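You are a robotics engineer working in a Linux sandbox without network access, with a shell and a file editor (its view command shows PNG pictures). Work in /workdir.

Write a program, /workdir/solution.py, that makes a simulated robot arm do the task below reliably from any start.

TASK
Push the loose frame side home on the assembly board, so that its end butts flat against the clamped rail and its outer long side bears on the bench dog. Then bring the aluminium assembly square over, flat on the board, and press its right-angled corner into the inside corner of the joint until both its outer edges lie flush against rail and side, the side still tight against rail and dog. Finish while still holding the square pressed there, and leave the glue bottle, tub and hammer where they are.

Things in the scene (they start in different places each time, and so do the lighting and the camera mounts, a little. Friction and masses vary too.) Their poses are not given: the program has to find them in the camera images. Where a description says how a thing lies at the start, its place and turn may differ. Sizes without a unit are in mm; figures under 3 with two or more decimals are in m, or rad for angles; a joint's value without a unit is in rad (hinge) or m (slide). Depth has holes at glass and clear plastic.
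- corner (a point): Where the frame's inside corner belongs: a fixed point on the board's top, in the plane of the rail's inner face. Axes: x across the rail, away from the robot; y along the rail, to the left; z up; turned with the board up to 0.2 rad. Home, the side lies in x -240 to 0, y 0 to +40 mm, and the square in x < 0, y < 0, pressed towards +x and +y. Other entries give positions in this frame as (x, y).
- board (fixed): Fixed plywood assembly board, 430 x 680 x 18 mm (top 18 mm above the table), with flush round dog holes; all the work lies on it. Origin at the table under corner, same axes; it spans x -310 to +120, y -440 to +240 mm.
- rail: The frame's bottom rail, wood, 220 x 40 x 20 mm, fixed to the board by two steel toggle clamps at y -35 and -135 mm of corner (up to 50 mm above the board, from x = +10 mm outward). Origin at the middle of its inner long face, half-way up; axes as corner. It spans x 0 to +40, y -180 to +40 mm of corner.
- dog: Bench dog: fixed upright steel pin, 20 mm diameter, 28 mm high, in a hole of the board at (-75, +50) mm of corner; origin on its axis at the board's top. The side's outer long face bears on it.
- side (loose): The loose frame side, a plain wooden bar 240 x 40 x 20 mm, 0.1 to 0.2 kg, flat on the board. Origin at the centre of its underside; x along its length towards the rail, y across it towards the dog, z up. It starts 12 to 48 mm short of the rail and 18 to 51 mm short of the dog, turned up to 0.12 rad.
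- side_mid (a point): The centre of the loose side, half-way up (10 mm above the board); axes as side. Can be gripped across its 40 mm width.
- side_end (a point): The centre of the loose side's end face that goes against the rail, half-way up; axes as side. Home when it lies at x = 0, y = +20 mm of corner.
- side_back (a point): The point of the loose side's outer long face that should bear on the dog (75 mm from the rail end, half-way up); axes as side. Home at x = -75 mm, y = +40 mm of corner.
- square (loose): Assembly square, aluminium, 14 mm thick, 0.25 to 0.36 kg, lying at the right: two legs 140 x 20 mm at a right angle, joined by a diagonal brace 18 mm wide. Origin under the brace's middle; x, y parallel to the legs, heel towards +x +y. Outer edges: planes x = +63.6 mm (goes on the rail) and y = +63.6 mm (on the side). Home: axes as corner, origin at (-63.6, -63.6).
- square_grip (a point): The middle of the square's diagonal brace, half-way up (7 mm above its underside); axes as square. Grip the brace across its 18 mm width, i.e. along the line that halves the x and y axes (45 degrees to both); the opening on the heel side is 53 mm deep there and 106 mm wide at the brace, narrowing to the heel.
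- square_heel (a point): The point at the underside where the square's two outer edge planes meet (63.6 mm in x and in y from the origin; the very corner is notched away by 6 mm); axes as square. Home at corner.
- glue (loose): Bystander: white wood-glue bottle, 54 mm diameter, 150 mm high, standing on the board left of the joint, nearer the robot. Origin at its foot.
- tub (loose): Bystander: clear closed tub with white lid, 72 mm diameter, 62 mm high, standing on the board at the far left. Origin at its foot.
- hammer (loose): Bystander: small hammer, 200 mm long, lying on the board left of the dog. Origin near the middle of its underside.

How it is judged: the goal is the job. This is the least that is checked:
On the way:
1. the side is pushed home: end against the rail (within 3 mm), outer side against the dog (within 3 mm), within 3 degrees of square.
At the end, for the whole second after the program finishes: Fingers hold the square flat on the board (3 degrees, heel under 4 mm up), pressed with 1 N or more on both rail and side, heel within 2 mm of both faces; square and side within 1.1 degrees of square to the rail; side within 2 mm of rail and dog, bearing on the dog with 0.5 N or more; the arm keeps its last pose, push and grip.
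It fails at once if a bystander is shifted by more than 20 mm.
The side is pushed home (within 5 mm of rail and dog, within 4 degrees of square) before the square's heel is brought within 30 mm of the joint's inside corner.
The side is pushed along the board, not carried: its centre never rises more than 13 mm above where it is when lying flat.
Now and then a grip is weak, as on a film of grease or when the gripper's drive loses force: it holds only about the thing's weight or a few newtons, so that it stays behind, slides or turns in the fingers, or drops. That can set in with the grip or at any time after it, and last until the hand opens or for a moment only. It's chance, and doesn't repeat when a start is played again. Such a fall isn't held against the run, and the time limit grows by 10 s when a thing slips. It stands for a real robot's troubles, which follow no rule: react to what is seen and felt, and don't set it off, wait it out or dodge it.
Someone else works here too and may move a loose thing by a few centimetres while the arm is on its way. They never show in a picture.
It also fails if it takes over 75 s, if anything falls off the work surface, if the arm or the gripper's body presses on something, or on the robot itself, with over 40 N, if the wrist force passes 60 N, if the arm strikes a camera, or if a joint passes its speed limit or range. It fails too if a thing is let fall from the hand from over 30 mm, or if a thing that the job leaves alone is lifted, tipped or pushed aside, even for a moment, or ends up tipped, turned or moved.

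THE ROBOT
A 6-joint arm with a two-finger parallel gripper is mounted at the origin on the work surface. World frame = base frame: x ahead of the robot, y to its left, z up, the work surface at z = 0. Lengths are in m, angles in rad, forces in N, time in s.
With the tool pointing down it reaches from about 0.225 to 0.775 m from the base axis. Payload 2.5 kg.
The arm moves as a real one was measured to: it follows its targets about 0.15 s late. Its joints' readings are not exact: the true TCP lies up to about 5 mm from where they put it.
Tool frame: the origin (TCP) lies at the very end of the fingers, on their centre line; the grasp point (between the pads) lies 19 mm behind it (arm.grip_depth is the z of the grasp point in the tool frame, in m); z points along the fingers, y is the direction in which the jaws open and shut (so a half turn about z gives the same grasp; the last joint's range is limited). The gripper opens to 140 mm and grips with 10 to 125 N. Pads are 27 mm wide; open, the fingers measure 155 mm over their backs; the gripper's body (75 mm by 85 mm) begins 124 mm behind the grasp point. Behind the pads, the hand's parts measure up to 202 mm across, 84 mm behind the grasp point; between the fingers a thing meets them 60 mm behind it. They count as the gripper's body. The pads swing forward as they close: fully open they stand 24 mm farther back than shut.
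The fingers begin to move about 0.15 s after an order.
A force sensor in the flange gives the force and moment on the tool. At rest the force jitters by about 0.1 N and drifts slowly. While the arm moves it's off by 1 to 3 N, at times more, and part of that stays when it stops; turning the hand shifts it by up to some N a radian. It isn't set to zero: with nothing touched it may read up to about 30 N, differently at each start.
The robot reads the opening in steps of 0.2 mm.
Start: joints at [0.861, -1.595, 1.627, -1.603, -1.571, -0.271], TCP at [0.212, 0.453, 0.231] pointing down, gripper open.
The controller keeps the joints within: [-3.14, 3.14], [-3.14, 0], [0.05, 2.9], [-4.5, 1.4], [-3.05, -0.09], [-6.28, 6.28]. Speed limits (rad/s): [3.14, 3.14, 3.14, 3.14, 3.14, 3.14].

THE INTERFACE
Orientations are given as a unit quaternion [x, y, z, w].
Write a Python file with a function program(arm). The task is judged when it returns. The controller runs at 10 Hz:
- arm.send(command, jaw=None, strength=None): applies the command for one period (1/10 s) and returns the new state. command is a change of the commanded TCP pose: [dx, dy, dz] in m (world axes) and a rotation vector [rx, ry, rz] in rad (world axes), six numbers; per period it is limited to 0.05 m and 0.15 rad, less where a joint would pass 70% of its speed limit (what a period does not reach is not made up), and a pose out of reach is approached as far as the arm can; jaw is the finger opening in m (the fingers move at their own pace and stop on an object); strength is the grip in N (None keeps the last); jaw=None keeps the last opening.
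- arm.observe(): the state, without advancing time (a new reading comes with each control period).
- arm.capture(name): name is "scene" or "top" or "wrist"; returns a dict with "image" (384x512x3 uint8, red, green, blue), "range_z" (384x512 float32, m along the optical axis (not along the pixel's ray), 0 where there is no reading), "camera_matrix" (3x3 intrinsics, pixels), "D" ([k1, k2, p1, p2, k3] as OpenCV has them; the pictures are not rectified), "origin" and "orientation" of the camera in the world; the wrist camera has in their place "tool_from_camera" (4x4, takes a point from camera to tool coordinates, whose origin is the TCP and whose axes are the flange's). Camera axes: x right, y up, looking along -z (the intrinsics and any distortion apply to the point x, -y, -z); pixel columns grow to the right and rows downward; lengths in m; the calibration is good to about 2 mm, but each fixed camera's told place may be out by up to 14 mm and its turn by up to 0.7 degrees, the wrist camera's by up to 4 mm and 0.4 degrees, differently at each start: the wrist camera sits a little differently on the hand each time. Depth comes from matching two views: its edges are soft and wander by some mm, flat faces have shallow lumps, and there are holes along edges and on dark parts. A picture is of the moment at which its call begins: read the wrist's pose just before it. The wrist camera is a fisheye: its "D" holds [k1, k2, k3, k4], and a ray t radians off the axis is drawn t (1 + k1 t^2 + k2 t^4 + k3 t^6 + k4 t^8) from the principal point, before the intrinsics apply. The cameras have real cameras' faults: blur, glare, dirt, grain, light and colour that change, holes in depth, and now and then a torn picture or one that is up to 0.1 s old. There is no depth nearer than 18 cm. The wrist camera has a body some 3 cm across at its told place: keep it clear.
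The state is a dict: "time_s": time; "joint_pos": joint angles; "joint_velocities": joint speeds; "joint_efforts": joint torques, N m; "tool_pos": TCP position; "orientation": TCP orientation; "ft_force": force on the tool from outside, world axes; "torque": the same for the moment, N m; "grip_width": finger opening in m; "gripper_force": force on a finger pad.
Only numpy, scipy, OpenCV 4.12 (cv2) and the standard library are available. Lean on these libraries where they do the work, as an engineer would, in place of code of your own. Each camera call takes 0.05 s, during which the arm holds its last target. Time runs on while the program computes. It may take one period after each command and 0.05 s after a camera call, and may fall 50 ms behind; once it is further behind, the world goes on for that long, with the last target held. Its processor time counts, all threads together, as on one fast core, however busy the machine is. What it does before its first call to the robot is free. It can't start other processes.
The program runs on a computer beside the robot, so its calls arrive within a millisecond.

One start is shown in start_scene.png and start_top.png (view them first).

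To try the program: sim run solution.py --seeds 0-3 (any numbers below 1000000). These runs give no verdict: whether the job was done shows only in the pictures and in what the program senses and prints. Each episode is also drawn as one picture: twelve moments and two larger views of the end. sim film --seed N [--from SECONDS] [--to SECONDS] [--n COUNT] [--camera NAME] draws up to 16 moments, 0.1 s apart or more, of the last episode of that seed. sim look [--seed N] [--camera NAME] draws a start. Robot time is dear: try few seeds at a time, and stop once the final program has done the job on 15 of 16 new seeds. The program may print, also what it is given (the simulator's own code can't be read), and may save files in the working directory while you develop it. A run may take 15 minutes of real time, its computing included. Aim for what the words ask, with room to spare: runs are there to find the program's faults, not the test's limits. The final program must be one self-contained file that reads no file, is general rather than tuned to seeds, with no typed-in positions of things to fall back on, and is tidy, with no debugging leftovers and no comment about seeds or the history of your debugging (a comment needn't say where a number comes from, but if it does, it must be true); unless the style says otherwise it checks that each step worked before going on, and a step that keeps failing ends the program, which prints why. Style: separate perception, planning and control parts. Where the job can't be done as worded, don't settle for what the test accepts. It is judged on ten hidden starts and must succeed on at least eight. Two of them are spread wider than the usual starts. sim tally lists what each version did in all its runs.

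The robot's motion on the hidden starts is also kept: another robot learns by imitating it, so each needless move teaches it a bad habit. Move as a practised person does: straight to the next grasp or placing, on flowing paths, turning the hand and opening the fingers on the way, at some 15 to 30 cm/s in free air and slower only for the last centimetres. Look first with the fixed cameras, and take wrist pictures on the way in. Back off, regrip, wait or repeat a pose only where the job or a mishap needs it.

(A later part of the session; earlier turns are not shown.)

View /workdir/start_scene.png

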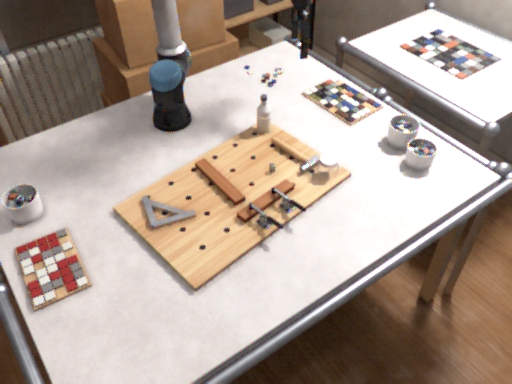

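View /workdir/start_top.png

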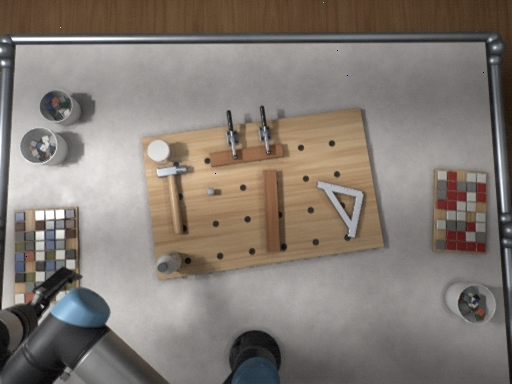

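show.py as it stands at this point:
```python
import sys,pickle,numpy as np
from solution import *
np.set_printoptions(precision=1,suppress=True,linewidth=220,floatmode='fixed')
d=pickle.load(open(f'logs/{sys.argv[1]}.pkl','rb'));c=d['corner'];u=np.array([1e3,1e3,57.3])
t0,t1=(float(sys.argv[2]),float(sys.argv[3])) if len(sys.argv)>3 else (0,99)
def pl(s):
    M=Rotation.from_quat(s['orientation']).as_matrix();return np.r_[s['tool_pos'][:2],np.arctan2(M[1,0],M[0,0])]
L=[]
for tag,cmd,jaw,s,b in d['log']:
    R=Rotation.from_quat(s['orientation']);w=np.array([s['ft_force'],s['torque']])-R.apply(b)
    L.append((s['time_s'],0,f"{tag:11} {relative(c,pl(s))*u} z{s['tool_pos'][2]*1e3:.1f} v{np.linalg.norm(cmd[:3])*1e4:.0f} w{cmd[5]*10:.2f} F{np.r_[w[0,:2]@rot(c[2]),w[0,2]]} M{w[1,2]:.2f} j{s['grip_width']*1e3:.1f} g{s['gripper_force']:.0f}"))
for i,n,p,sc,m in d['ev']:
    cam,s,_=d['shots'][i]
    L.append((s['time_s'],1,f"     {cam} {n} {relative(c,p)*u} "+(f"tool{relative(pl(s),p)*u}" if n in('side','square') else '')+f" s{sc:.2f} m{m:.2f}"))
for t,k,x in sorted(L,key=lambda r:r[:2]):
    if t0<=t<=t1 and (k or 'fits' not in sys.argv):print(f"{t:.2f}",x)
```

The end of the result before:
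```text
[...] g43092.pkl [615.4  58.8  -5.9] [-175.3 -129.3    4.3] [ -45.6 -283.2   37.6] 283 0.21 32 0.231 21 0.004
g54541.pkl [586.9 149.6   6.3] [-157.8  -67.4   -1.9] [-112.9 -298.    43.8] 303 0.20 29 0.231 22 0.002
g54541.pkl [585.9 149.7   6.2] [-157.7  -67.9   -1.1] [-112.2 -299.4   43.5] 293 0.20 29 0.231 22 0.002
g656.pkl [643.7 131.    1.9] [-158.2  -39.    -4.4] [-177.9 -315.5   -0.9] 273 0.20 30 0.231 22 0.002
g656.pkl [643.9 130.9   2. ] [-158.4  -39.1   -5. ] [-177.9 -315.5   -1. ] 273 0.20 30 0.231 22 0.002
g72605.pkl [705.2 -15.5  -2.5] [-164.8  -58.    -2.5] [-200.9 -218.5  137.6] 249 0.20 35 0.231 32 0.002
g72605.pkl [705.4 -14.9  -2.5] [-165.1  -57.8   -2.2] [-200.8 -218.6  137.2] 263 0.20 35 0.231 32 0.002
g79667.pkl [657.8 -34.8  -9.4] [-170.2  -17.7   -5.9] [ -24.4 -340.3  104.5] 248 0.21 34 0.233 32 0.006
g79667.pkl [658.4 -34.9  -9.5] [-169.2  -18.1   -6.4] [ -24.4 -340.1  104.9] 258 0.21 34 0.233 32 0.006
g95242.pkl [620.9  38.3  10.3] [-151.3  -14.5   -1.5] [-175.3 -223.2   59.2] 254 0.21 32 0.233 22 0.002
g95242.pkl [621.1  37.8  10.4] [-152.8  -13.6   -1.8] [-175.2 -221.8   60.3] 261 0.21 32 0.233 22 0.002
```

```bash
cd /workdir; cat solution.py devtail.py > dev.py; sim run dev.py --seeds 0-1
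```

```text
seed 0: ran (20.92 s, 0.28 s of it while the program computed)
  peaks (forces smoothed over 0.04 s; joint_speed as a share of its limit): {'wrist_N': 16.62, 'joint_speed': 0.42}
  printed:
    Done: the square is pressed into the joint.
    key 69244 T 19.5 push [11.6  8. ] Fz 2.2 Mz 0.25 start [[-162.0, -96.0, 3.0], [-77.0, -331.0, 154.0]]
seed 1: ran (18.42 s, 0.28 s of it while the program computed)
  peaks (forces smoothed over 0.04 s; joint_speed as a share of its limit): {'wrist_N': 15.85, 'joint_speed': 0.4}
  printed:
    Done: the square is pressed into the joint.
    key 95242 T 17.0 push [12.6  7.9] Fz 2.4 Mz 0.05 start [[-151.0, -15.0, -2.0], [-175.0, -223.0, 59.0]]
seed 0 drawn, picture: /workdir/pics/film_12_0.png
seed 1 drawn, picture: /workdir/pics/film_12_1.png
2 run
```

```bash
cd /workdir; python3 show.py 69244
```

View /workdir/pics/film_12_0.png

View /workdir/pics/film_12_1.png

```text
0.00      top board [11.8  4.5 -0.1]  s0.70 m0.22
0.00      top side [-150.3  -91.7    3.0] tool[-314.0 -473.5  -73.5] s0.74 m0.19
0.00      top square [ -65.2 -326.2  154.5] tool[-522.1 -611.2   78.0] s0.67 m0.21
0.42 take        [-536.7  324.0   76.4] z231.1 v70 w-0.15 F[  1.4   7.8 -11.0] M-0.07 j140.0 g0
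0.53 take        [-533.9  321.0   75.8] z230.1 v70 w-0.15 F[ 0.2  0.2 -1.5] M-0.01 j130.2 g0
0.62 take        [-529.5  316.3   75.0] z228.8 v102 w-0.22 F[-0.5  0.3 -0.2] M0.00 j105.2 g0
0.72 take        [-523.2  309.6   73.8] z226.8 v180 w-0.40 F[-0.7 -0.3  0.2] M-0.01 j80.2 g0
0.82 take        [-513.1  299.0   71.9] z223.7 v229 w-0.51 F[-0.8  0.0  0.7] M-0.00 j66.1 g0
0.93 take        [-499.6  284.6   69.4] z219.5 v247 w-0.55 F[ 0.3 -0.1 -0.5] M0.00 j65.9 g0
1.02 take        [-484.0  268.1   66.5] z214.7 v249 w-0.55 F[1.8 1.2 0.3] M-0.00 j65.9 g0
1.12 take        [-467.7  250.7   63.4] z209.6 v249 w-0.55 F[0.0 0.7 0.2] M-0.00 j65.9 g0
1.23 take        [-451.3  233.0   60.3] z204.3 v249 w-0.55 F[0.4 0.0 0.1] M-0.00 j65.9 g0
1.32 take        [-434.7  215.2   57.1] z199.1 v249 w-0.55 F[-1.3 -0.0 -0.3] M-0.00 j65.9 g0
1.43 take        [-418.2  197.5   54.0] z193.8 v249 w-0.55 F[-0.2 -0.1 -1.1] M0.00 j65.9 g0
1.52 take        [-401.7  179.7   50.8] z188.5 v249 w-0.55 F[-1.0  0.5  0.6] M-0.01 j65.9 g0
1.62 take        [-385.2  161.9   47.7] z183.3 v249 w-0.55 F[-0.1  1.0  1.2] M-0.00 j65.9 g0
1.73 take        [-368.6  144.2   44.6] z177.9 v249 w-0.55 F[ 0.4  0.8 -0.5] M-0.00 j65.9 g0
1.82 take        [-352.1  126.4   41.4] z172.6 v249 w-0.55 F[-0.0 -0.2  0.3] M0.00 j65.9 g0
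1.93 take        [-335.6  108.7   38.3] z167.2 v249 w-0.55 F[ 0.9  0.3 -0.5] M-0.00 j65.9 g0
2.02 take        [-319.1   90.9   35.1] z161.9 v249 w-0.55 F[-0.2  0.2 -0.6] M0.01 j65.9 g0
2.12 take        [-302.6   73.1   32.0] z156.4 v249 w-0.55 F[-1.7 -0.2  0.4] M0.00 j65.9 g0
2.23 take        [-286.1   55.4   28.9] z150.9 v249 w-0.55 F[-1.3 -0.3  0.5] M-0.00 j65.9 g0
2.33 take        [-269.6   37.7   25.7] z145.3 v249 w-0.55 F[-0.2  0.9  0.4] M0.01 j65.9 g0
2.42 take        [-253.2   19.9   22.6] z139.5 v249 w-0.54 F[-0.1  0.3 -0.8] M-0.00 j65.9 g0
2.52 take        [-236.8    2.2   19.5] z133.4 v249 w-0.54 F[-0.8 -0.5 -0.1] M0.01 j65.9 g0
2.62 take        [-220.4  -15.4   16.4] z126.9 v250 w-0.54 F[ 0.5 -0.2 -0.2] M0.01 j65.9 g0
2.73 take        [-204.1  -32.9   13.3] z119.7 v251 w-0.53 F[ 0.1  1.0 -1.2] M0.01 j65.9 g0
2.83 take        [-188.2  -50.0   10.2] z111.0 v249 w-0.49 F[-0.6  0.7  0.9] M0.00 j65.9 g0
2.83      wrist rail [-3.5  5.1  1.5]  s0.33 m0.12
2.83      wrist side [-164.0  -95.4    4.7] tool[ 15.7 -49.0  -5.6] s0.57 m0.08
2.98 take        [-170.2  -70.5    6.8] z96.9 v192 w-0.22 F[0.5 0.1 0.7] M0.00 j65.9 g0
2.98      wrist rail [-3.6  5.1  1.3]  s0.37 m0.10
2.98      wrist side [-164.5  -95.4    4.4] tool[  2.7 -25.4  -2.4] s0.63 m0.07
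3.12 take        [-162.8  -83.6    5.1] z82.8 v156 w-0.09 F[-0.1 -0.1  0.2] M0.00 j65.9 g0
3.23 take        [-161.0  -89.0    4.5] z71.7 v121 w-0.01 F[-0.0 -1.3  0.2] M-0.01 j65.9 g0
3.23      wrist rail [-3.7  4.8  1.3]  s0.37 m0.10
3.23      wrist side [-164.6  -95.9    4.6] tool[-4.2 -6.6  0.1] s0.68 m0.07
3.38 take        [-161.1  -93.0    4.2] z56.8 v91 w0.02 F[-0.5 -0.7 -0.5] M0.00 j65.9 g0
3.48 take        [-161.7  -94.1    4.2] z49.1 v68 w0.02 F[-0.4  0.5 -0.4] M0.00 j65.9 g0
3.58 take        [-162.5  -94.7    4.3] z41.9 v51 w0.01 F[-0.1  0.0 -0.4] M-0.01 j65.9 g0
3.67 take        [-163.1  -95.0    4.4] z36.1 v38 w0.01 F[-0.3  0.3 -0.2] M-0.01 j65.9 g0
3.77 take        [-163.7  -95.3    4.5] z31.6 v29 w0.01 F[0.1 0.2 0.1] M0.00 j65.9 g0
3.88 grip/take   [-164.2  -95.4    4.6] z28.5 v0 w0.00 F[ 0.2  0.3 -0.2] M-0.00 j65.9 g0
3.98 grip/take   [-164.5  -95.5    4.6] z27.2 v0 w0.00 F[ 0.1  0.3 -0.0] M-0.00 j56.0 g0
4.08 grip/take   [-164.2  -95.6    4.6] z27.3 v0 w0.00 F[-2.7  0.9 10.7] M0.01 j37.2 g51
4.17 grip/take   [-164.2  -95.6    4.6] z27.3 v0 w0.00 F[-3.1  0.7  9.8] M-0.02 j37.2 g50
4.28 bring       [-164.1  -95.4    4.6] z27.3 v28 w-0.00 F[-4.9 -1.8 11.0] M0.00 j37.2 g51
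4.38 bring       [-163.2  -93.6    4.6] z27.3 v83 w-0.02 F[-1.8 -1.8  3.3] M0.01 j37.2 g50
4.47 bring       [-160.5  -87.9    4.5] z27.3 v138 w-0.08 F[-0.5 -0.2 -1.5] M0.00 j37.2 g50
4.58 bring       [-155.4  -77.8    4.1] z27.4 v184 w-0.17 F[-0.6 -0.5 -2.3] M-0.00 j37.2 g49
4.58      wrist side [-155.2  -78.2    4.4] tool[ 0.2 -0.4  0.3] s0.51 m0.07
4.72 bring       [-146.5  -60.0    3.2] z27.4 v190 w-0.23 F[-0.7 -1.1 -0.3] M0.01 j37.2 g50
4.83 bring       [-139.9  -46.7    2.2] z27.4 v175 w-0.20 F[-0.5 -0.6 -1.1] M0.01 j37.2 g50
4.92 bring       [-132.8  -31.9    1.2] z27.4 v133 w-0.11 F[-0.4 -0.3  1.0] M0.02 j37.2 g50
4.92      wrist side [-113.8  -32.0    1.8] tool[19.0 -0.5  0.6] s0.51 m0.25
4.92      wrist rail [0.3 6.1 0.0]  s0.49 m0.29
5.08 bring       [-126.2  -15.2    0.2] z27.5 v118 w-0.05 F[ 0.9 -2.4  2.7] M0.01 j37.2 g50
5.17 bring       [-128.4   -6.6   -0.1] z27.5 v84 w-0.01 F[ 0.7 -2.5  2.5] M-0.01 j37.2 g50
5.17      wrist side [-128.4   -7.1    0.1] tool[ 0.1 -0.5  0.3] s0.50 m0.08
5.17      wrist rail [-0.4  5.3  0.0]  s0.54 m0.18
5.33 bring       [-132.8    3.3   -0.3] z27.5 v65 w0.01 F[-0.4 -1.2  1.7] M-0.01 j37.2 g50
5.42 bring       [-131.5    8.0   -0.4] z27.5 v47 w0.00 F[-1.5  0.5  2.5] M-0.00 j37.2 g50
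5.42      wrist side [-131.4    7.7   -0.2] tool[ 0.1 -0.3  0.2] s0.50 m0.08
5.42      wrist rail [-0.3  5.9  0.0]  s0.52 m0.17
5.58 bring       [-128.6   13.3   -0.3] z27.5 v37 w0.00 F[-1.7  0.4  3.5] M0.01 j37.2 g50
5.67 bring       [-127.0   16.1   -0.3] z27.6 v27 w0.00 F[0.0 0.1 3.5] M0.01 j37.2 g50
5.67      wrist side [-127.1   15.6   -0.0] tool[-0.1 -0.5  0.3] s0.49 m0.08
5.67      wrist rail [-0.1  6.1  0.0]  s0.57 m0.17
5.83 bring       [-125.3   19.3   -0.3] z27.6 v21 w0.00 F[-0.1 -0.1  2.6] M0.01 j37.2 g50
5.92 bring       [-124.5   21.0   -0.3] z27.6 v16 w0.00 F[0.4 0.3 2.4] M0.01 j37.2 g50
6.03 press/seat  [-123.8   22.4   -0.3] z27.6 v5 w0.00 F[0.2 0.7 2.0] M0.00 j37.2 g50
6.12 press/seat  [-123.5   22.8   -0.3] z27.6 v5 w0.00 F[-2.8 -5.1  5.0] M-0.12 j37.2 g50
6.22 press/seat  [-123.4   22.9   -0.3] z27.6 v4 w0.00 F[-3.8 -7.7  5.4] M-0.21 j37.2 g50
6.33 press/seat  [-123.3   23.0   -0.3] z27.7 v4 w0.00 F[-4.6 -8.3  5.5] M-0.30 j37.2 g50
6.42 press/seat  [-123.1   22.9   -0.3] z27.7 v4 w0.00 F[-4.0 -7.4  3.1] M-0.33 j37.2 g50
6.53 press/seat  [-122.8   22.9   -0.3] z27.7 v4 w0.00 F[-3.0 -6.5  1.2] M-0.33 j37.2 g50
6.62 press/seat  [-122.6   22.8   -0.3] z27.7 v4 w0.00 F[-4.7 -5.8  2.4] M-0.32 j37.2 g50
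6.72 press/seat  [-122.5   22.8   -0.3] z27.7 v3 w0.00 F[-6.8 -5.5  4.5] M-0.31 j37.2 g50
6.83 press/seat  [-122.4   22.8   -0.3] z27.7 v2 w0.00 F[-9.3 -5.3  6.0] M-0.32 j37.2 g50
6.92 press/seat  [-122.4   22.8   -0.3] z27.7 v2 w0.00 F[-10.8  -5.1   5.8] M-0.33 j37.2 g50
7.03 press/seat  [-122.4   22.8   -0.3] z27.7 v2 w0.00 F[-10.7  -5.0   4.4] M-0.34 j37.2 g50
7.12 press/seat  [-122.4   22.8   -0.3] z27.7 v1 w0.00 F[-10.7  -5.2   3.1] M-0.31 j37.2 g50
7.22 press/seat  [-122.3   22.8   -0.3] z27.8 v1 w0.00 F[-10.8  -4.8   2.3] M-0.31 j37.2 g50
7.33 press/seat  [-122.3   22.7   -0.3] z27.8 v1 w0.00 F[-10.9  -4.7   2.2] M-0.31 j37.2 g50
7.42 press/seat  [-122.3   22.8   -0.3] z27.8 v1 w0.00 F[-11.7  -4.9   2.1] M-0.31 j37.2 g50
7.53 press/seat  [-122.3   22.8   -0.3] z27.8 v0 w0.00 F[-12.2  -5.1   2.7] M-0.32 j37.2 g50
7.62 let_go      [-122.3   22.7   -0.3] z27.8 v20 w-0.01 F[-10.9  -4.1   2.7] M-0.31 j37.2 g50
7.72 let_go      [-122.1   22.8   -0.3] z27.8 v0 w0.00 F[ 0.8  2.2 -0.3] M0.00 j47.3 g0
7.83 take        [-122.2   22.8   -0.3] z28.1 v34 w-0.00 F[ 0.8  2.0 -1.0] M0.01 j54.0 g0
7.92 take        [-122.4   22.8   -0.3] z30.5 v79 w-0.00 F[ 0.8  2.4 -0.8] M-0.00 j54.0 g0
8.03 take        [-122.4   22.7   -0.3] z36.7 v140 w-0.02 F[ 0.9  2.0 -1.9] M-0.00 j54.0 g0
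8.12 take        [-122.3   22.2   -0.4] z47.9 v187 w-0.10 F[ 0.3  2.2 -1.1] M0.00 j54.0 g0
8.22 take        [-121.7   19.9   -0.9] z63.4 v161 w-0.27 F[0.5 2.8 0.2] M0.01 j54.0 g0
8.32 take        [-120.8   13.8   -2.2] z78.1 v175 w-0.51 F[ 0.5 -0.8  1.4] M0.00 j46.6 g0
8.43 take        [-119.2    2.1   -4.5] z89.7 v210 w-0.70 F[0.0 0.7 0.9] M0.00 j46.0 g0
8.53 take        [-117.0  -14.8   -7.9] z97.6 v217 w-0.75 F[-0.5  1.3 -0.8] M0.00 j46.0 g0
8.62 take        [-114.4  -34.6  -11.9] z102.5 v216 w-0.75 F[ 0.1 -1.3 -1.2] M0.01 j46.0 g0
8.72 take        [-111.7  -55.6  -16.1] z105.5 v216 w-0.75 F[0.6 1.1 0.6] M0.01 j46.0 g0
8.82 take        [-108.9  -76.8  -20.4] z107.3 v216 w-0.76 F[-0.9  0.4 -1.7] M0.01 j46.0 g0
8.93 take        [-106.1  -98.2  -24.8] z108.5 v216 w-0.76 F[-1.4 -0.4  1.2] M0.00 j46.0 g0
9.03 take        [-103.3 -119.6  -29.1] z109.1 v216 w-0.76 F[-0.6  0.3  0.8] M-0.00 j46.0 g0
9.12 take        [-100.6 -141.0  -33.4] z109.5 v216 w-0.76 F[-0.0  0.3  0.1] M0.01 j46.0 g0
9.22 take        [ -97.8 -162.4  -37.7] z109.7 v216 w-0.76 F[-0.8  0.1 -1.8] M0.01 j46.0 g0
9.32 take        [ -95.0 -183.8  -42.1] z109.7 v216 w-0.76 F[ 0.4  1.1 -0.9] M0.01 j46.0 g0
9.43 take        [ -92.2 -205.2  -46.4] z109.6 v216 w-0.76 F[-0.4  1.0  0.9] M0.01 j46.0 g0
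9.53 take        [ -89.4 -226.7  -50.7] z109.4 v216 w-0.76 F[-0.6  0.7 -0.7] M0.01 j46.0 g0
9.62 take        [ -86.6 -248.1  -55.1] z108.7 v216 w-0.75 F[1.1 0.6 1.1] M0.00 j46.0 g0
9.72 take        [ -83.8 -269.3  -59.3] z106.9 v202 w-0.69 F[-1.1 -0.0 -0.9] M0.00 j46.0 g0
9.72      wrist square [ -75.3 -336.3  153.8] tool[  61.9  -26.8 -146.9] s0.71 m0.09
9.88 take        [ -80.7 -294.7  -64.4] z102.0 v199 w-0.53 F[-1.1  0.8  0.5] M0.01 j46.0 g0
9.88      wrist square [ -74.7 -327.2  155.6] tool[  31.9   -8.7 -140.0] s0.69 m0.09
10.03 take        [ -78.3 -312.9  -67.6] z93.9 v152 w-0.19 F[-0.8  1.1 -0.5] M0.00 j46.0 g0
10.03      wrist square [ -75.0 -326.9  155.8] tool[  14.2   -2.3 -136.7] s0.67 m0.09
10.18 take        [ -76.7 -322.2  -69.1] z81.5 v158 w-0.05 F[0.1 0.1 0.8] M0.00 j46.0 g0
10.28 take        [ -75.8 -325.3  -69.5] z70.3 v120 w0.01 F[-0.2 -1.4  0.3] M-0.01 j46.0 g0
10.28      wrist square [ -74.7 -326.9  155.6] tool[   1.9    0.5 -134.9] s0.64 m0.08
10.43 take        [ -75.5 -327.0  -69.7] z55.0 v89 w0.02 F[ 0.6 -0.4 -0.1] M-0.00 j46.0 g0
10.53 take        [ -75.2 -327.3  -69.6] z47.3 v67 w0.01 F[ 0.0 -0.4 -0.0] M-0.01 j46.0 g0
10.62 take        [ -75.1 -327.2  -69.6] z40.1 v50 w0.01 F[ 0.4 -0.1 -0.1] M-0.00 j46.0 g0
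10.72 take        [ -75.0 -327.1  -69.5] z34.4 v37 w0.01 F[-0.0 -0.1 -0.1] M0.00 j46.0 g0
10.82 take        [ -74.9 -327.0  -69.5] z30.0 v30 w0.01 F[-0.3 -0.4 -0.2] M0.01 j46.0 g0
10.93 grip/take   [ -74.9 -326.9  -69.4] z26.7 v0 w0.00 F[-0.2  0.0 -0.7] M0.01 j46.0 g0
11.03 grip/take   [ -74.8 -326.9  -69.4] z25.4 v0 w0.00 F[-0.2  0.2 -0.3] M0.00 j36.1 g0
11.12 grip/take   [ -74.6 -326.9  -69.4] z25.4 v0 w0.00 F[ 1.8 -0.2  0.5] M-0.00 j14.8 g51
11.22 grip/take   [ -74.5 -326.9  -69.4] z25.4 v0 w0.00 F[-0.8  1.2  5.3] M-0.00 j14.8 g52
11.22      top side [-107.2   24.7   -1.4] tool[-340.6   93.3   67.9] s0.72 m0.16
11.38 bring       [ -74.5 -326.8  -69.4] z25.4 v30 w-0.03 F[ 0.2 -2.5  2.5] M0.03 j14.8 g51
11.47 bring       [ -74.7 -324.9  -69.7] z25.4 v74 w-0.31 F[ 0.2 -2.5  1.6] M0.06 j14.8 g51
11.57 bring       [ -75.3 -319.4  -71.1] z25.3 v89 w-0.76 F[ 0.0 -2.1  2.2] M0.06 j14.8 g51
11.68 bring       [ -76.0 -311.7  -74.4] z25.3 v87 w-1.11 F[-0.1 -2.4  2.1] M0.07 j14.8 g51
11.68      wrist square [ -76.2 -312.1  151.0] tool[   0.3   -0.3 -134.7] s0.51 m0.09
11.82 bring       [ -76.9 -301.2  -81.0] z25.4 v72 w-1.21 F[-0.9 -1.6  2.2] M0.07 j14.8 g51
11.93 bring       [ -77.5 -295.2  -86.4] z25.3 v64 w-1.23 F[ 0.2 -1.3  2.2] M0.07 j14.8 g51
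12.03 bring       [ -78.1 -288.9  -92.9] z25.4 v58 w-1.24 F[-0.4 -0.9  1.2] M0.09 j14.8 g51
12.12 bring       [ -78.7 -282.9  -99.9] z25.3 v55 w-1.24 F[ 0.0 -0.1  1.6] M0.07 j14.8 g51
12.12      wrist square [ -79.1 -282.9  125.5] tool[   0.1   -0.5 -134.7] s0.51 m0.09
12.28 bring       [ -79.3 -275.8 -108.7] z25.3 v52 w-1.24 F[-1.1  1.1  1.3] M0.08 j14.8 g51
12.38 bring       [ -79.8 -271.5 -114.6] z25.3 v51 w-1.25 F[-1.0  1.1  1.0] M0.08 j14.8 g51
12.47 bring       [ -80.3 -266.6 -121.3] z25.3 v49 w-1.25 F[-1.4  1.8  2.3] M0.08 j14.8 g51
12.57 bring       [ -80.7 -261.7 -128.3] z25.3 v48 w-1.25 F[-0.6  2.6  1.6] M0.08 j14.8 g51
12.57      wrist square [ -81.4 -261.7   96.9] tool[   0.4   -0.6 -134.8] s0.50 m0.09
12.72 bring       [ -81.3 -255.6 -137.2] z25.3 v47 w-1.25 F[-0.5  2.0  1.7] M0.08 j14.8 g51
12.82 bring       [ -81.6 -251.8 -143.2] z25.3 v47 w-1.25 F[-0.3  2.3  1.4] M0.08 j14.8 g51
12.93 bring       [ -82.0 -247.4 -149.9] z25.3 v47 w-1.25 F[0.2 2.2 1.2] M0.08 j14.8 g51
13.03 bring       [ -82.3 -242.7 -156.9] z25.3 v48 w-1.25 F[0.6 2.0 1.3] M0.06 j14.8 g51
13.03      wrist square [ -83.1 -242.6   68.2] tool[   0.7   -0.4 -134.9] s0.52 m0.09
13.18 bring       [ -82.7 -236.8 -165.8] z25.3 v48 w-1.24 F[0.4 3.2 1.7] M0.07 j14.8 g51
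13.28 bring       [ -83.0 -232.9 -171.8] z25.3 v49 w-1.24 F[0.4 3.5 0.5] M0.07 j14.8 g51
13.38 bring       [ -83.3 -228.2 -178.5] z25.3 v51 w-1.24 F[1.1 4.2 0.9] M0.06 j14.8 g51
13.47 bring       [ -83.7 -223.3  174.6] z25.3 v54 w-1.24 F[0.7 3.8 1.8] M0.05 j14.8 g51
13.47      wrist square [ -84.5 -222.9   39.7] tool[   0.8   -0.2 -134.9] s0.51 m0.09
13.62 bring       [ -84.1 -216.6  165.8] z25.3 v57 w-1.22 F[1.4 3.2 0.6] M0.06 j14.8 g51
13.72 bring       [ -84.3 -212.0  159.9] z25.3 v63 w-1.21 F[1.3 3.5 1.2] M0.05 j14.8 g51
13.82 bring       [ -84.5 -206.2  153.4] z25.3 v74 w-1.19 F[1.8 3.0 1.1] M0.04 j14.8 g51
13.93 bring       [ -84.8 -199.3  146.7] z25.3 v85 w-0.98 F[2.7 2.3 1.5] M0.03 j14.8 g51
13.93      wrist square [ -85.6 -198.7   11.9] tool[   0.9   -0.0 -134.8] s0.50 m0.08
14.07 bring       [ -85.2 -189.3  139.5] z25.3 v88 w-0.48 F[3.5 3.2 1.7] M0.00 j14.8 g51
14.18 bring       [ -85.4 -182.1  136.7] z25.3 v111 w-0.03 F[3.2 2.7 1.2] M-0.01 j14.8 g51
14.28 bring       [ -85.5 -172.0  135.5] z25.3 v169 w0.00 F[3.7 1.4 0.9] M-0.03 j14.8 g51
14.38 bring       [ -85.5 -157.5  135.0] z25.3 v198 w0.00 F[3.8 1.3 1.4] M-0.02 j14.8 g51
14.38      wrist square [ -86.5 -156.8   -0.0] tool[   1.2    0.2 -135.1] s0.51 m0.09
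14.53 bring       [ -85.0 -135.0  134.9] z25.3 v192 w0.00 F[3.4 2.2 1.5] M-0.04 j14.8 g51
14.62 bring       [ -83.8 -119.9  134.9] z25.3 v149 w0.00 F[3.3 2.2 0.7] M-0.03 j14.8 g51
14.62      wrist square [ -84.6 -119.3    0.0] tool[   0.9    0.2 -134.9] s0.51 m0.08
14.62      wrist joint [-0.2 -0.2  0.0]  s0.43 m0.17
14.78 bring       [ -81.5 -101.0  134.9] z25.3 v91 w-0.00 F[3.5 2.7 2.0] M-0.03 j14.8 g51
14.88 bring       [-79.6 -92.7 134.9] z25.3 v70 w-0.00 F[3.2 2.2 1.1] M-0.03 j14.8 g51
14.88      wrist square [-80.4 -92.1  -0.0] tool[   1.0    0.2 -134.9] s0.52 m0.09
14.88      wrist joint [-0.2  0.1  0.0]  s0.45 m0.16
15.03 bring       [-76.6 -83.7 134.9] z25.3 v54 w0.00 F[-0.8 -0.1  2.0] M0.00 j14.8 g51
15.12 bring       [-74.6 -79.4 134.9] z25.3 v41 w0.00 F[-1.0  0.3  2.3] M0.00 j14.8 g51
15.12      wrist square [-75.2 -78.8   0.1] tool[   0.9    0.1 -134.8] s0.52 m0.08
15.12      wrist joint [ 0.2 -0.2  0.0]  s0.47 m0.14
15.28 bring       [-71.9 -74.6 134.9] z25.3 v30 w-0.00 F[-0.3  0.1  2.5] M0.01 j14.8 g51
15.38 bring       [-70.4 -72.4 134.9] z25.3 v23 w-0.00 F[-0.0  0.1  2.5] M0.01 j14.8 g51
15.38      wrist square [-71.8 -71.7  -0.1] tool[   1.5    0.5 -135.0] s0.51 m0.13
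15.38      wrist joint [0.0 0.0 0.0]  s0.45 m0.14
15.53 bring       [-68.4 -69.9 134.9] z25.4 v18 w0.00 F[-0.8  0.2  2.4] M0.01 j14.8 g51
15.62 bring       [-67.3 -68.8 134.9] z25.4 v14 w0.00 F[0.0 0.9 2.5] M0.01 j14.8 g51
15.72 press/seat  [-66.3 -67.9 134.9] z25.4 v6 w0.00 F[0.1 0.7 2.4] M0.01 j14.8 g51
15.82 press/seat  [-65.8 -67.2 134.9] z25.4 v5 w0.00 F[0.3 0.4 1.6] M-0.00 j14.8 g51
15.93 press/seat  [-65.6 -66.6 134.9] z25.4 v5 w0.00 F[0.6 0.6 1.0] M-0.00 j14.8 g51
16.02 press/seat  [-65.6 -66.1 134.9] z25.4 v5 w0.00 F[1.0 0.3 1.3] M-0.01 j14.8 g51
16.12 press/seat  [-65.6 -65.5 134.9] z25.4 v5 w0.00 F[1.1 0.6 0.9] M-0.01 j14.8 g51
16.23 press/seat  [-65.6 -65.0 134.9] z25.4 v5 w0.00 F[1.0 0.5 1.0] M-0.02 j14.8 g51
16.32 press/seat  [-65.6 -64.6 134.9] z25.4 v5 w0.00 F[ 0.8 -0.4  1.2] M-0.06 j14.8 g51
16.43 press/seat  [-65.5 -64.3 134.9] z25.4 v5 w0.00 F[ 0.9 -2.9  1.0] M-0.03 j14.8 g51
16.52 press/seat  [-65.5 -64.2 134.9] z25.4 v3 w0.00 F[ 0.9 -5.0  1.1] M-0.02 j14.8 g51
16.62 press/seat  [-65.5 -64.2 134.9] z25.4 v5 w0.00 F[ 0.2 -6.7  1.5] M-0.01 j14.8 g51
16.73 press/seat  [-65.3 -64.1 134.9] z25.4 v5 w0.00 F[-1.3 -7.5  2.5] M0.06 j14.8 g51
16.82 press/seat  [-65.0 -64.0 134.9] z25.4 v4 w0.00 F[-2.6 -8.3  3.9] M0.18 j14.8 g52
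16.93 press/seat  [-64.7 -64.0 134.9] z25.4 v4 w0.00 F[-3.8 -8.5  4.5] M0.28 j14.8 g52
17.02 press/seat  [-64.4 -64.0 134.9] z25.4 v3 w0.01 F[-4.6 -8.7  4.3] M0.38 j14.8 g52
17.12 press/seat  [-64.1 -64.0 134.9] z25.4 v3 w0.01 F[-4.1 -8.4  3.4] M0.38 j14.8 g52
17.23 press/seat  [-63.8 -64.0 135.0] z25.4 v3 w0.01 F[-3.6 -8.4  2.1] M0.36 j14.8 g51
17.32 press/seat  [-63.6 -64.0 135.1] z25.5 v3 w0.01 F[-3.6 -8.1  1.1] M0.35 j14.8 g51
17.43 press/seat  [-63.2 -64.0 135.1] z25.5 v3 w0.01 F[-3.5 -8.1  1.2] M0.35 j14.8 g51
17.52 press/seat  [-62.9 -64.0 135.2] z25.5 v3 w0.01 F[-3.6 -7.8  1.1] M0.36 j14.8 g51
17.62 press/seat  [-62.6 -64.0 135.2] z25.5 v3 w0.01 F[-3.4 -7.8  0.8] M0.34 j14.8 g51
17.73 press/seat  [-62.2 -64.0 135.3] z25.5 v3 w0.01 F[-3.8 -7.6  0.8] M0.34 j14.8 g51
17.82 press/seat  [-61.9 -64.0 135.3] z25.5 v3 w0.01 F[-3.2 -7.6  1.1] M0.34 j14.8 g51
17.93 press/seat  [-61.6 -63.9 135.4] z25.5 v3 w0.01 F[-3.5 -7.4  1.0] M0.35 j14.8 g51
18.02 press/seat  [-61.2 -63.9 135.5] z25.5 v3 w0.01 F[-3.2 -7.6  1.4] M0.35 j14.8 g51
18.12 press/seat  [-61.0 -63.9 135.5] z25.5 v3 w0.01 F[-4.8 -7.6  2.6] M0.34 j14.8 g51
18.23 press/seat  [-60.8 -63.9 135.6] z25.5 v3 w0.01 F[-7.2 -8.2  4.5] M0.32 j14.8 g52
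18.32 press/seat  [-60.7 -63.9 135.6] z25.5 v2 w0.01 F[-9.1 -8.2  5.7] M0.30 j14.8 g52
18.43 press/seat  [-60.7 -63.9 135.7] z25.5 v2 w0.01 F[-10.4  -8.1   5.9] M0.26 j14.8 g52
18.52 press/seat  [-60.6 -63.9 135.7] z25.5 v2 w0.01 F[-10.5  -8.2   4.8] M0.23 j14.8 g52
18.62 press/seat  [-60.6 -63.9 135.8] z25.5 v1 w0.01 F[-10.5  -8.1   2.8] M0.22 j14.8 g52
18.73 press/seat  [-60.6 -63.9 135.8] z25.5 v1 w0.00 F[-10.1  -7.9   2.0] M0.25 j14.8 g51
18.82 press/seat  [-60.5 -63.9 135.8] z25.5 v1 w0.01 F[-10.0  -8.1   1.7] M0.25 j14.8 g51
18.93 press/seat  [-60.4 -63.9 135.9] z25.5 v1 w0.01 F[-10.6  -8.0   2.0] M0.27 j14.8 g51
19.02 press/seat  [-60.4 -63.8 135.9] z25.5 v1 w0.01 F[-10.9  -8.1   2.2] M0.28 j14.8 g51
19.12 press/seat  [-60.3 -63.8 135.9] z25.5 v1 w0.01 F[-11.3  -8.1   2.8] M0.28 j14.8 g51
19.23 press/seat  [-60.3 -63.8 136.0] z25.5 v1 w0.01 F[-11.6  -7.8   3.0] M0.28 j14.8 g51
19.32 press/seat  [-60.3 -63.8 136.0] z25.6 v1 w0.01 F[-11.7  -7.5   2.4] M0.28 j14.8 g51
19.43 press/seat  [-60.2 -63.8 136.1] z25.6 v1 w0.01 F[-11.8  -7.6   2.2] M0.25 j14.8 g51
19.52 press/seat  [-60.2 -63.8 136.1] z25.6 v1 w0.01 F[-11.6  -8.0   2.2] M0.25 j14.8 g51
```

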